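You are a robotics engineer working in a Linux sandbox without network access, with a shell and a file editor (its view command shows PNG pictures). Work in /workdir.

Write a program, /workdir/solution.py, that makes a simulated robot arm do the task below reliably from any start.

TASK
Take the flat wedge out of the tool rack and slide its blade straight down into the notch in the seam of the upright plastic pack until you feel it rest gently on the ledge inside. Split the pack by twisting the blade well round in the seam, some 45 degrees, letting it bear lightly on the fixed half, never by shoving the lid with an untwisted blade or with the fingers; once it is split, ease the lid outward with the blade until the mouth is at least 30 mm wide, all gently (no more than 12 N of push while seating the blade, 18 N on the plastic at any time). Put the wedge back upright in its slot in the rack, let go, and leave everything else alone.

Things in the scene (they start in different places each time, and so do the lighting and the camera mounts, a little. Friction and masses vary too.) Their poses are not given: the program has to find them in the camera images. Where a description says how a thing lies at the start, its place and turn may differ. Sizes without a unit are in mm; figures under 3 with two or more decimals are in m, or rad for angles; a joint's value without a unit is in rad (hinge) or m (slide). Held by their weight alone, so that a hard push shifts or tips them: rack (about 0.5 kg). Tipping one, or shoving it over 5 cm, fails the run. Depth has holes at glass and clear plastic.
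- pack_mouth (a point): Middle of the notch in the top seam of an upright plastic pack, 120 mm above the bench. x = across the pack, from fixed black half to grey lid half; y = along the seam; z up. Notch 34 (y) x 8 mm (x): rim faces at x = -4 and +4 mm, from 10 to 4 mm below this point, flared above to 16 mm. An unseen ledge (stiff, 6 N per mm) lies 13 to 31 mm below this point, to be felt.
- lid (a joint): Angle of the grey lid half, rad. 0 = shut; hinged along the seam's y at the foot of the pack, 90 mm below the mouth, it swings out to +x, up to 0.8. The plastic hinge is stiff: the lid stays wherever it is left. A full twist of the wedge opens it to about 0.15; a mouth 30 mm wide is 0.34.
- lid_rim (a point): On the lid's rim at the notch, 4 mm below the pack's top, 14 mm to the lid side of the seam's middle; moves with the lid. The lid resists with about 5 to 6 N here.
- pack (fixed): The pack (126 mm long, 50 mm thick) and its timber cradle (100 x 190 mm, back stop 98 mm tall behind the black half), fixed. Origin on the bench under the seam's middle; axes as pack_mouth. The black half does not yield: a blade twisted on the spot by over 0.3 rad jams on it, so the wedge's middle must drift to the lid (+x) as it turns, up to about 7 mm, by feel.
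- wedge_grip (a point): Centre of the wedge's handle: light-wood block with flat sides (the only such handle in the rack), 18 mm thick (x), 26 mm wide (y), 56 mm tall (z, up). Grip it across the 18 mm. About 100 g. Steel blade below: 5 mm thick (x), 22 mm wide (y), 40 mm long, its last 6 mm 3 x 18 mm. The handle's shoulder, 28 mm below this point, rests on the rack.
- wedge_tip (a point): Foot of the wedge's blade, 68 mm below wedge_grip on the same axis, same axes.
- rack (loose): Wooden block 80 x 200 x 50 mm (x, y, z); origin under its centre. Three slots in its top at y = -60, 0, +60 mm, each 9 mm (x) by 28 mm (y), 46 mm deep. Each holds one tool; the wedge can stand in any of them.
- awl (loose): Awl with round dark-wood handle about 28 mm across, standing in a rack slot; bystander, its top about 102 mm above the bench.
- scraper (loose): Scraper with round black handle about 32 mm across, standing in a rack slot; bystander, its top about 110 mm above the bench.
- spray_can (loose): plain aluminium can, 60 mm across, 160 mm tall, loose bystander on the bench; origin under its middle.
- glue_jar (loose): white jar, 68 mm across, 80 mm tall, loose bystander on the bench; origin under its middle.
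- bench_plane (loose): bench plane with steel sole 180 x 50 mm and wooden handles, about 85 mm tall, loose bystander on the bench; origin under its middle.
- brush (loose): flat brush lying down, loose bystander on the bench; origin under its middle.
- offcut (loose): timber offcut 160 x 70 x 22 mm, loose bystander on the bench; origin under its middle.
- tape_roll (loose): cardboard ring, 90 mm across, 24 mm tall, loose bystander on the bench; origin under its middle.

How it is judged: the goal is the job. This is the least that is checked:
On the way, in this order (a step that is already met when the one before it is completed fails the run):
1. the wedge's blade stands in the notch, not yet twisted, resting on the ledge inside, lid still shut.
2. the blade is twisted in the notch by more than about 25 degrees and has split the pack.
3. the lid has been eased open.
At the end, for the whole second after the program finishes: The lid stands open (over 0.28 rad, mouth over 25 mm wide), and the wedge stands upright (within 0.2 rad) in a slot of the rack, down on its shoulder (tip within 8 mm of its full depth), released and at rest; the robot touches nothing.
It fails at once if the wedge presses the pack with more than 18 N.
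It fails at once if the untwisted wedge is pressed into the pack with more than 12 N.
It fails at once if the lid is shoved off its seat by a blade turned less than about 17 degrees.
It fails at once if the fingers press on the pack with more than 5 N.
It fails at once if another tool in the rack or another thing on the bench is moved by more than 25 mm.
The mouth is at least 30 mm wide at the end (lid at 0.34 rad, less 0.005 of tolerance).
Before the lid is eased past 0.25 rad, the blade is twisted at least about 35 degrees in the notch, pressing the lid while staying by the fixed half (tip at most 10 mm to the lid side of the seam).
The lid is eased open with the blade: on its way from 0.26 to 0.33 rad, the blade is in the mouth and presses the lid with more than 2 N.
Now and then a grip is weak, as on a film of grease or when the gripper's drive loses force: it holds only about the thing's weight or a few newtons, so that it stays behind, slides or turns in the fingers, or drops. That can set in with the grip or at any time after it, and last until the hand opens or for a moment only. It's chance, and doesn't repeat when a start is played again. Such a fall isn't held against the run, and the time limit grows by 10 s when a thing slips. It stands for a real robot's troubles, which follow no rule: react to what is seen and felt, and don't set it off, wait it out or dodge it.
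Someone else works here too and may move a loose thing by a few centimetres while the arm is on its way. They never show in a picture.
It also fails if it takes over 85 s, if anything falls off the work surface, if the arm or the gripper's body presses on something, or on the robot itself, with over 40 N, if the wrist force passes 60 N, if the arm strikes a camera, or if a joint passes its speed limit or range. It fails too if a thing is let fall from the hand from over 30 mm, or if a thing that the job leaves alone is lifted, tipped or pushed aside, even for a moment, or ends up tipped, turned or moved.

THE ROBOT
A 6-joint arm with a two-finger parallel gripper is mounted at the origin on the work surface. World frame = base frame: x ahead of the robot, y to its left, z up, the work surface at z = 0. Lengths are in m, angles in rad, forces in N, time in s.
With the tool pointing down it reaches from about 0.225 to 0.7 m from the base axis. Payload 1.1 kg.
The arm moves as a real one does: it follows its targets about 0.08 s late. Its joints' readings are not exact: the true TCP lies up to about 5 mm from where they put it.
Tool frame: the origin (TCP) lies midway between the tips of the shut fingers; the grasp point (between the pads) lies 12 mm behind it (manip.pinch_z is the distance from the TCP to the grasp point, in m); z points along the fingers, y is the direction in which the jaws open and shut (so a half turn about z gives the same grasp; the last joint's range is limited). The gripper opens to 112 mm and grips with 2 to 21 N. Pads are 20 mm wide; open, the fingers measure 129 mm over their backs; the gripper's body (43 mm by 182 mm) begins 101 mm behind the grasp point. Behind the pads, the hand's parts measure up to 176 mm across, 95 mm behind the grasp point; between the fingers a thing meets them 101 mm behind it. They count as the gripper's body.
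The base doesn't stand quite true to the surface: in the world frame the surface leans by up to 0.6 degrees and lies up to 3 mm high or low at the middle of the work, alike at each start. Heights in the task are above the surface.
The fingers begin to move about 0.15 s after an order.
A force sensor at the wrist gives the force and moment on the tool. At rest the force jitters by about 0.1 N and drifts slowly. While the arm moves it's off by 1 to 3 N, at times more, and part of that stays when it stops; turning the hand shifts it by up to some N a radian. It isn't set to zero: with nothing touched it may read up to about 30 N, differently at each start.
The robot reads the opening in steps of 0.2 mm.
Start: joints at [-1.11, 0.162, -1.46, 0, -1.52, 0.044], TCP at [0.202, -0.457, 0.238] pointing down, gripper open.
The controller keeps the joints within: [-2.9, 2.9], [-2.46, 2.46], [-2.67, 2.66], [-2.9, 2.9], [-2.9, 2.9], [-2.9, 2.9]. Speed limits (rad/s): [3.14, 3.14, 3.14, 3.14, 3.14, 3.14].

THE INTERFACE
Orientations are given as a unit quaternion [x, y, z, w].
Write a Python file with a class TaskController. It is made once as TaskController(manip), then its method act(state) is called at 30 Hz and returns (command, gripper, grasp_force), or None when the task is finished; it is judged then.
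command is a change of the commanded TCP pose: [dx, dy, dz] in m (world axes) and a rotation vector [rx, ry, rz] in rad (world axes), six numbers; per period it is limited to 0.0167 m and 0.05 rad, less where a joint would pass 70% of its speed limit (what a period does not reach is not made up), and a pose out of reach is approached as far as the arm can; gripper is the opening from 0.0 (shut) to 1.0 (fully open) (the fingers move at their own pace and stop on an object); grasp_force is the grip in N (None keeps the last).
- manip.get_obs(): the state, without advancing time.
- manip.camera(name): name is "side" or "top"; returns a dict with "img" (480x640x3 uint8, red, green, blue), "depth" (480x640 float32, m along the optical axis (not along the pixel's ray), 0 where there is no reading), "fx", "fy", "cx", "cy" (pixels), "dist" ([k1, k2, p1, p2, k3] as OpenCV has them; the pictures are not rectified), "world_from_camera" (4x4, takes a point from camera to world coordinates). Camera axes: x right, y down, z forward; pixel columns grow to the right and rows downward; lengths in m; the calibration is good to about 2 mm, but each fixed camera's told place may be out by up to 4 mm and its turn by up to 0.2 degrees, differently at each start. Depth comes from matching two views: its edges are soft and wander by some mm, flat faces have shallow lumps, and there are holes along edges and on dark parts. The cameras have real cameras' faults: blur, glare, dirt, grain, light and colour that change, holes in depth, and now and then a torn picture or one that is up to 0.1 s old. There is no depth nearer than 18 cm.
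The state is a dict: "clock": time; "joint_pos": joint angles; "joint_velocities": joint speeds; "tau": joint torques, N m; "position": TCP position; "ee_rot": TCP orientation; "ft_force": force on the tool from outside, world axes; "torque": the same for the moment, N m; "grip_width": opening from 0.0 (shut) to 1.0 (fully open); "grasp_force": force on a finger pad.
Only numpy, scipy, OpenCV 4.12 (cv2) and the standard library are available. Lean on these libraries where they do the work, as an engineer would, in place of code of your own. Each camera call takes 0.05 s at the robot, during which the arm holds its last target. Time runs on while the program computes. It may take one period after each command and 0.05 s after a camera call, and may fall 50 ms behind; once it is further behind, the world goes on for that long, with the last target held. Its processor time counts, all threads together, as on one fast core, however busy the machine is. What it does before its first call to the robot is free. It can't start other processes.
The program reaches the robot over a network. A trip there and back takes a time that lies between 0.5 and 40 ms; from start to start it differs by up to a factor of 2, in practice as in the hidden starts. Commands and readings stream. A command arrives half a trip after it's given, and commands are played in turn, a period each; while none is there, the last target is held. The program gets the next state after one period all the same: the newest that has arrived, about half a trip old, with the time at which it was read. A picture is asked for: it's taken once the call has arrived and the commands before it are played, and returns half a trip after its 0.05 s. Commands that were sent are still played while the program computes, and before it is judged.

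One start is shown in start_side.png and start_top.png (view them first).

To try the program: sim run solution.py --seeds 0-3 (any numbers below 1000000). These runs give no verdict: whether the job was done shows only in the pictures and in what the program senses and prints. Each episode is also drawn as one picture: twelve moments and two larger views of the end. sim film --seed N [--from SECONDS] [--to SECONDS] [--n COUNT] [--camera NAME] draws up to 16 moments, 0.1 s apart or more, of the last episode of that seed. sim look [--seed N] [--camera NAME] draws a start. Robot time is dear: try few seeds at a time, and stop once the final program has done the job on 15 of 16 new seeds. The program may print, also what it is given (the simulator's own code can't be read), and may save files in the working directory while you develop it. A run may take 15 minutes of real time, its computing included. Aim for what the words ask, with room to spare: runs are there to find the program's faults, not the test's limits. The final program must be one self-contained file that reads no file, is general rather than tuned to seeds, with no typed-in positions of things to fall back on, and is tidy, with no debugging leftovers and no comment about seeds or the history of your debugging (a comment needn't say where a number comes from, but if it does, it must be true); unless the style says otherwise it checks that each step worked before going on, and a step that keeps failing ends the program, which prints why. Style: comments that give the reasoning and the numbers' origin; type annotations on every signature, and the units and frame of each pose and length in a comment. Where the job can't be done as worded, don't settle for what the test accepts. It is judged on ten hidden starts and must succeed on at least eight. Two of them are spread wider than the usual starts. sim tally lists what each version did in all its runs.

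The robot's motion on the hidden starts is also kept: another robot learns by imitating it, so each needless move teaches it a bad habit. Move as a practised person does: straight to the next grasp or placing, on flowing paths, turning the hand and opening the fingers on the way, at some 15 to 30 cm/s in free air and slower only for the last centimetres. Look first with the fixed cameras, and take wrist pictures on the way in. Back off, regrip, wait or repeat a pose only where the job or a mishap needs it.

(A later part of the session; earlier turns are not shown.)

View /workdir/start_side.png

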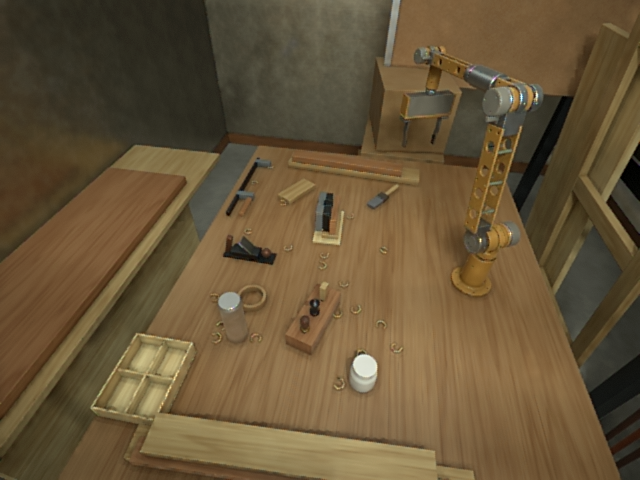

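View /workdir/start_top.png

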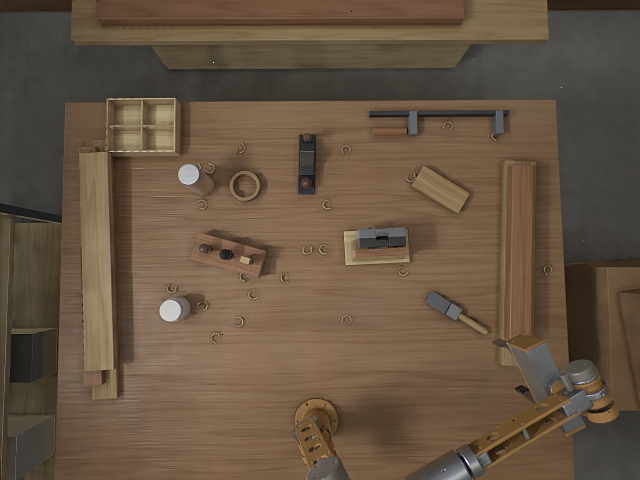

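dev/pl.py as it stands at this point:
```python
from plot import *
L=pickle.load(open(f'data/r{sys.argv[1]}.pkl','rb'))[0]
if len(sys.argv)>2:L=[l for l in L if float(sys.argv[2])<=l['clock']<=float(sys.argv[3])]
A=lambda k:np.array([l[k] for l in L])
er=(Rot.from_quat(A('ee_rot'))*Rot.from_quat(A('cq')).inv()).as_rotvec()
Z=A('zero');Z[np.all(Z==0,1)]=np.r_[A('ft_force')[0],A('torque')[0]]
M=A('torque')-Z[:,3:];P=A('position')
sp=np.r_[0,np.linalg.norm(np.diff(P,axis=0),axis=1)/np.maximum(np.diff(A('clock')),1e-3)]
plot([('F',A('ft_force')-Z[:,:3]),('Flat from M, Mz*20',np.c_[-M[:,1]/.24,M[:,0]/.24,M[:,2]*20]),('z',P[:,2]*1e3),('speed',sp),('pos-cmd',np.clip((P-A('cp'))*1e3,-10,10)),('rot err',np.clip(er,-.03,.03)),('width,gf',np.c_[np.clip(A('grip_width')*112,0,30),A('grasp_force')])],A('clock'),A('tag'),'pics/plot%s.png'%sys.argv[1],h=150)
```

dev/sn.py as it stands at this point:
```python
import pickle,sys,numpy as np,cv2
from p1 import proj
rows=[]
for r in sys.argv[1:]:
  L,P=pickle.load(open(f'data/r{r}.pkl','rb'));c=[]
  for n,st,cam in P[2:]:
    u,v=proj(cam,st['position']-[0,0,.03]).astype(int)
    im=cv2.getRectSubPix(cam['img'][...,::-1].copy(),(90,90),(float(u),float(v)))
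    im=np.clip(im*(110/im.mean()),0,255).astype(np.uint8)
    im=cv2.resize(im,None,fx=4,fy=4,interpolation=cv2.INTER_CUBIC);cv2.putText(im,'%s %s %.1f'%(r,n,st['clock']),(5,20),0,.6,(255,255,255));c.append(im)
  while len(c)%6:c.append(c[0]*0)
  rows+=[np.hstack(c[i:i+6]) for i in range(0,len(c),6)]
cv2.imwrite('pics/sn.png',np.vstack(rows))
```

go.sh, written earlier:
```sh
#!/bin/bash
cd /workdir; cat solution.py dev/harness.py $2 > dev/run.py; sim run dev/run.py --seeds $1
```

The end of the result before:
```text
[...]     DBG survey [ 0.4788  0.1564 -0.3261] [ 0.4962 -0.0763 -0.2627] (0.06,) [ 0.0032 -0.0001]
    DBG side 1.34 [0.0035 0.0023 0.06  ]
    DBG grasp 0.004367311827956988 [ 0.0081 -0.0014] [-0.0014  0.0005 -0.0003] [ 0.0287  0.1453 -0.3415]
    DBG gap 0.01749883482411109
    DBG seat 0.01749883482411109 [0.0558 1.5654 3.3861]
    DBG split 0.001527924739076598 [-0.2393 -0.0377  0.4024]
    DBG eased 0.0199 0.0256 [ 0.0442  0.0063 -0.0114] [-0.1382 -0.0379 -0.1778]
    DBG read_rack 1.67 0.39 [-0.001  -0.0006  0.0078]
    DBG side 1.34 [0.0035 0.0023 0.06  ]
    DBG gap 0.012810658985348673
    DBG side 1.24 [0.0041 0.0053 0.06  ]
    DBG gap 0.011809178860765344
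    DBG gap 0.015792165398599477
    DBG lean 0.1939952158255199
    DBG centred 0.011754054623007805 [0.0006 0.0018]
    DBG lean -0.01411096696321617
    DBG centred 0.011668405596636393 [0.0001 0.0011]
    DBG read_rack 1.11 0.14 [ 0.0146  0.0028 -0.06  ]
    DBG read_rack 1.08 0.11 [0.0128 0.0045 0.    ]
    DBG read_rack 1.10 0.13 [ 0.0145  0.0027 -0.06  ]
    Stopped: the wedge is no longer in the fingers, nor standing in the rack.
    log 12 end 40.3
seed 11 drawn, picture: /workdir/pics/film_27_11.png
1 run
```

```bash
cd /workdir; python3 dev/pl.py 12 4 41; python3 dev/sn.py 12
```

View /workdir/pics/plot12.png

View /workdir/pics/sn.png

View /workdir/pics/film_27_11.png

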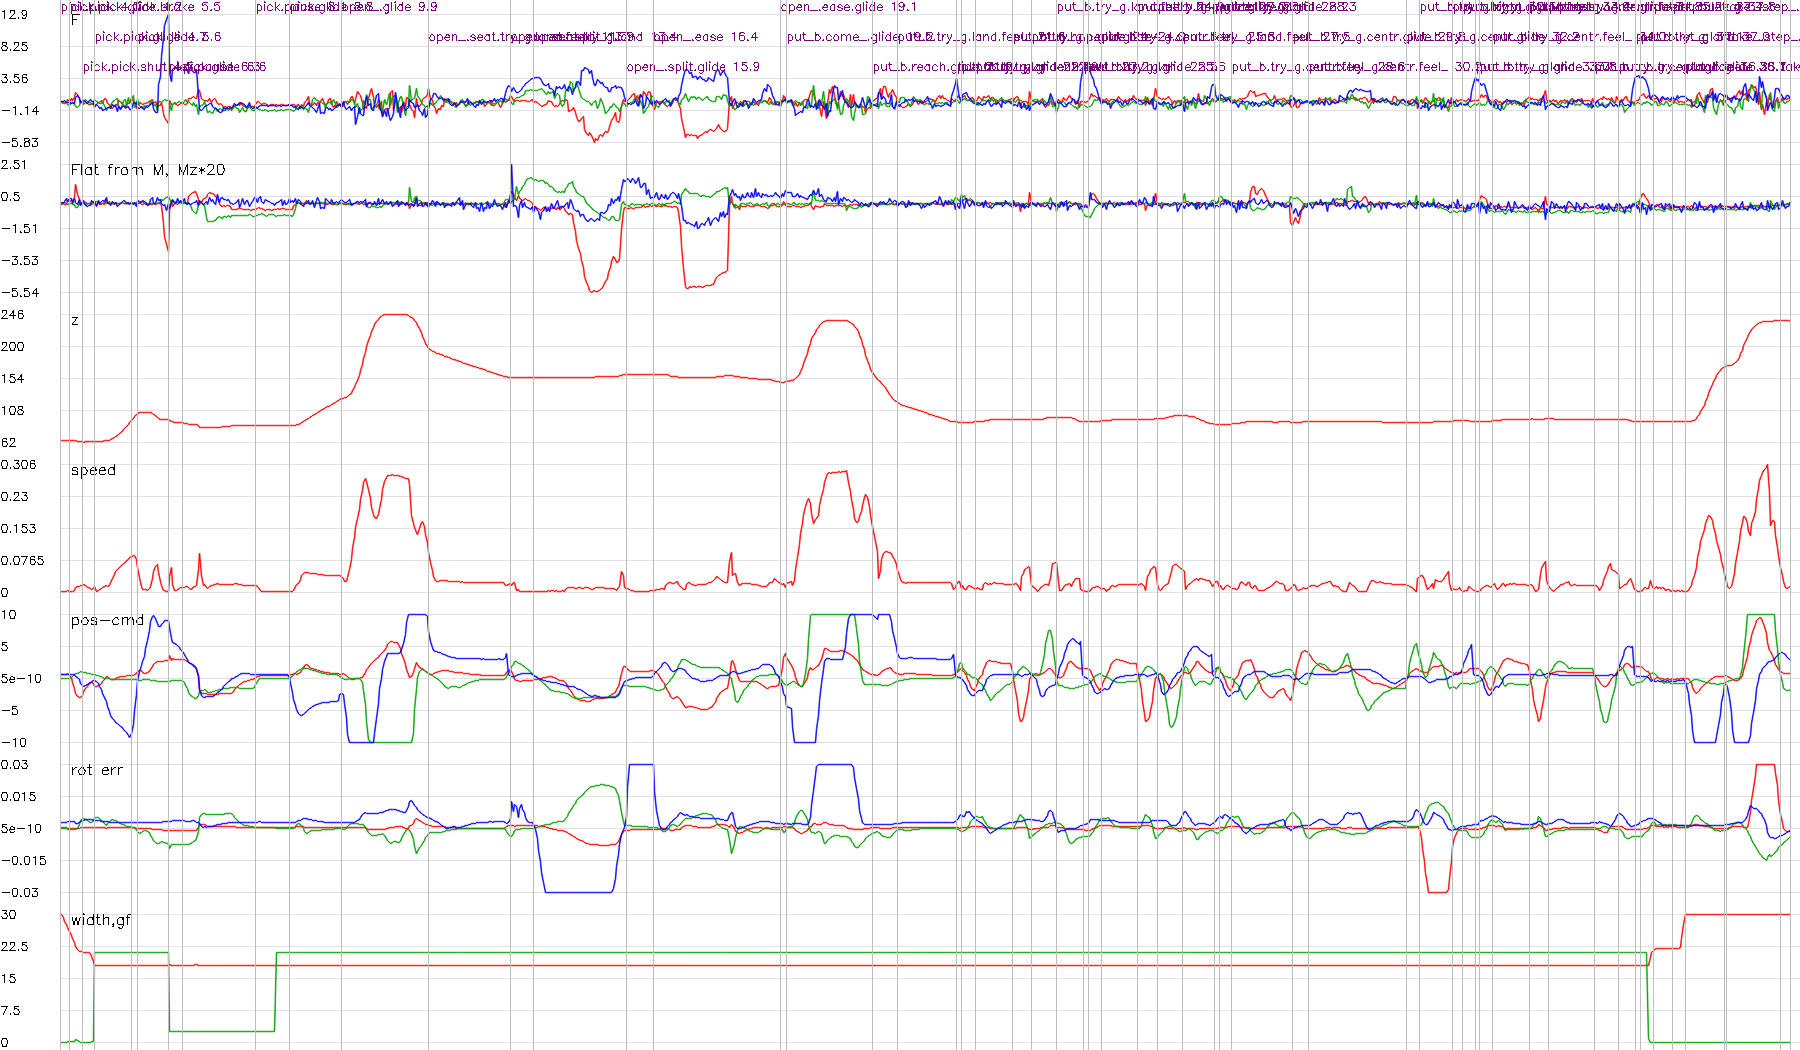

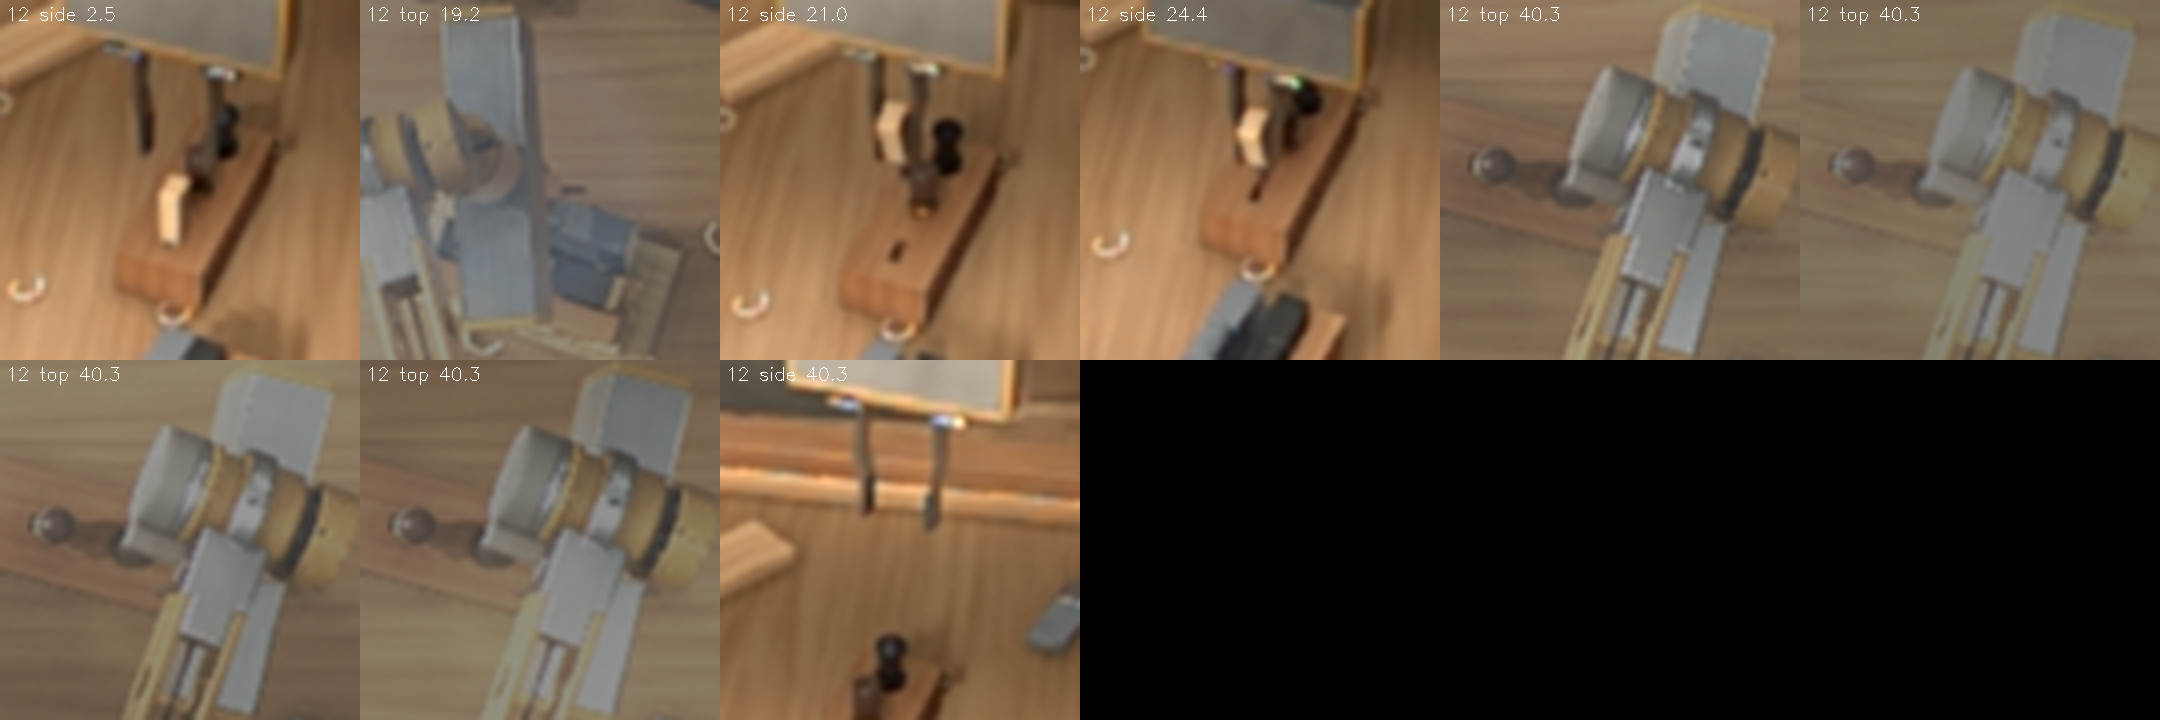

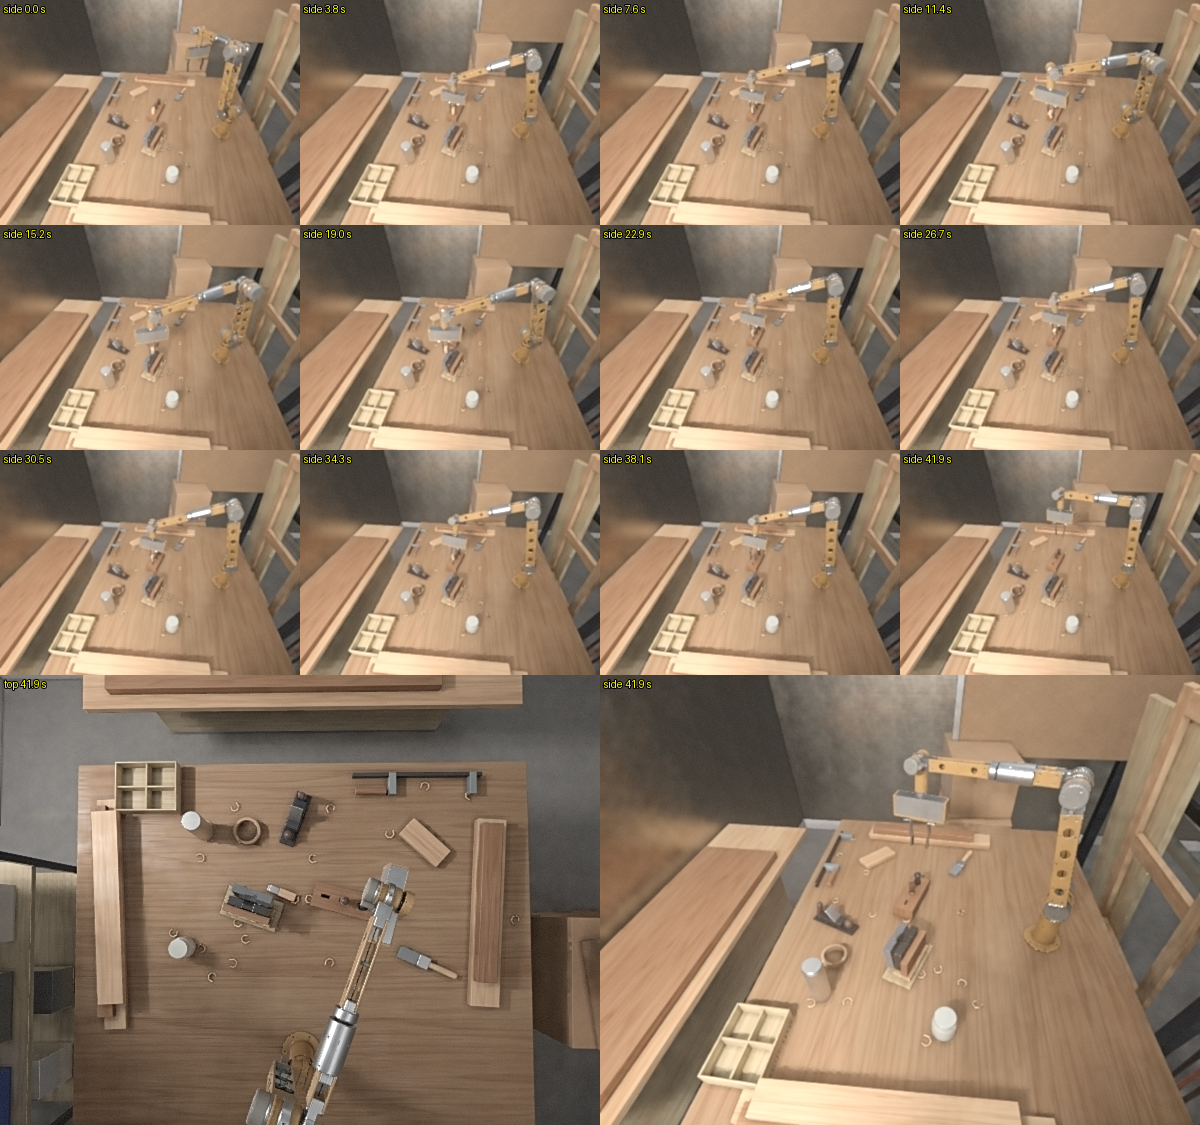

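```bash
cd /workdir; cat > dev/f4.py <<'E'

_B2=TaskController
class TaskController(_B2):
    def job(s):
        s.survey()
        first=True
        for tilt,dz in CASES:
            if first: yield from s.pick(); yield from s.brake(); first=False
            g=s.over(s.slot,TIP_HOME);ax=axes_of(s.slot[2])[0];R=s.hand_at_rack()
            T=Rotation.from_rotvec(tilt*ax)
            if tilt or dz:
                c=g+(.0115+dz)*UP
                yield from s.regrip(c-T.apply(.0115*UP),T*R)
            p0,R0=s.position.copy(),s.rotation
            yield from s.glide([s.position+.045*UP],accel=.13,end_speed=.08) if (tilt or dz) else s.pause(0)
            hi=s.over(s.slot,.2);eye=s._pics[1][2]['world_from_camera'][:3,3]
            yaw=np.arctan2(*(eye-hi)[1::-1])
            yield from s.glide([hi],turn(yaw+s.jaw_turn)*POINT_DOWN,turning=(.2,1))
            yield from s.pause(.3)
            s.look('side');s.look('side')
            print('case',tilt,dz,s.shift)
            if (tilt,dz)==CASES[-1]: return
            yield from s.glide([(p0 if (tilt or dz) else g)+.055*UP],R0,turning=(0,.8))
            yield from s.pause(.3)
            yield from s.glide([p0 if (tilt or dz) else g],speed=.04,accel=.2)
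            yield from s.pause(.2)
CASES=[(0,0),(.35,.0),(-.3,.016)]
E
dev/go.sh 4-4 dev/f4.py; cat > dev/a3.py <<'E'
import sys,pickle;sys.path.insert(0,'/workdir')
import numpy as np,cv2
from scipy.spatial.transform import Rotation as R
L,P=pickle.load(open(f'data/r{sys.argv[1]}.pkl','rb'));cols=[]
for n,st,c in P[3:-2]:
    if n!='side':continue
    E=R.from_quat(st['ee_rot']);a,b=np.mgrid[-.11:.11:.0005,-.07:.07:.0005]
    X=st['position']+a[...,None]*E.apply([0,0,1])+b[...,None]*E.apply([1,0,0])
    T=c['world_from_camera'];p=(X-T[:3,3])@T[:3,:3];uv=(p[...,:2]/p[...,2:]*c['fx']+[c['cx'],c['cy']]).astype(np.float32)
    im=cv2.remap(c['img'][...,::-1].copy(),uv,None,cv2.INTER_CUBIC);im=np.clip(im*(110/im.mean()),0,255).astype(np.uint8)
    d=cv2.remap(c['depth'],uv,None,0);z=cv2.applyColorMap(np.clip((d-p[...,2]+.05)/.5*255,0,255).astype(np.uint8),cv2.COLORMAP_TURBO);z[d==0]=255
    for q in(im,z):cv2.circle(q,(140,220),3,(255,0,255))
    cols.append(np.vstack([im,z]))
cv2.imwrite('pics/o.png',np.hstack(cols))
E
python3 dev/a3.py 13
```

View /workdir/pics/o.png

```text
seed 4: ran (32.11 s, 0.06 s of it while the program computed)
  peaks (forces smoothed over 0.04 s; joint_speed as a share of its limit): {'wrist_N': 1.88, 'joint_speed': 0.46}
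  printed:
    DBG read_rack 1.64 0.43 [ 0.5721 -0.1898 -0.2352]
    DBG survey [ 0.5969  0.1736 -0.3127] [ 0.5721 -0.1898 -0.2352] (0.06,) [-0.0004  0.0007]
    DBG side 1.27 [-0.0022  0.0036  0.    ]
    DBG grasp 0.004806881720430109 [ 0.0049 -0.0006] [-0.0016  0.0004 -0.0002] [-0.02    0.0321 -0.3845]
    case 0 0 [ 0.0049 -0.0006]
    case 0.35 0.0 [ 0.0049 -0.0006]
    case -0.3 0.016 [ 0.0049 -0.0006]
    log 13 end 30.6
seed 4 drawn, picture: /workdir/pics/film_28_4.png
1 run
```

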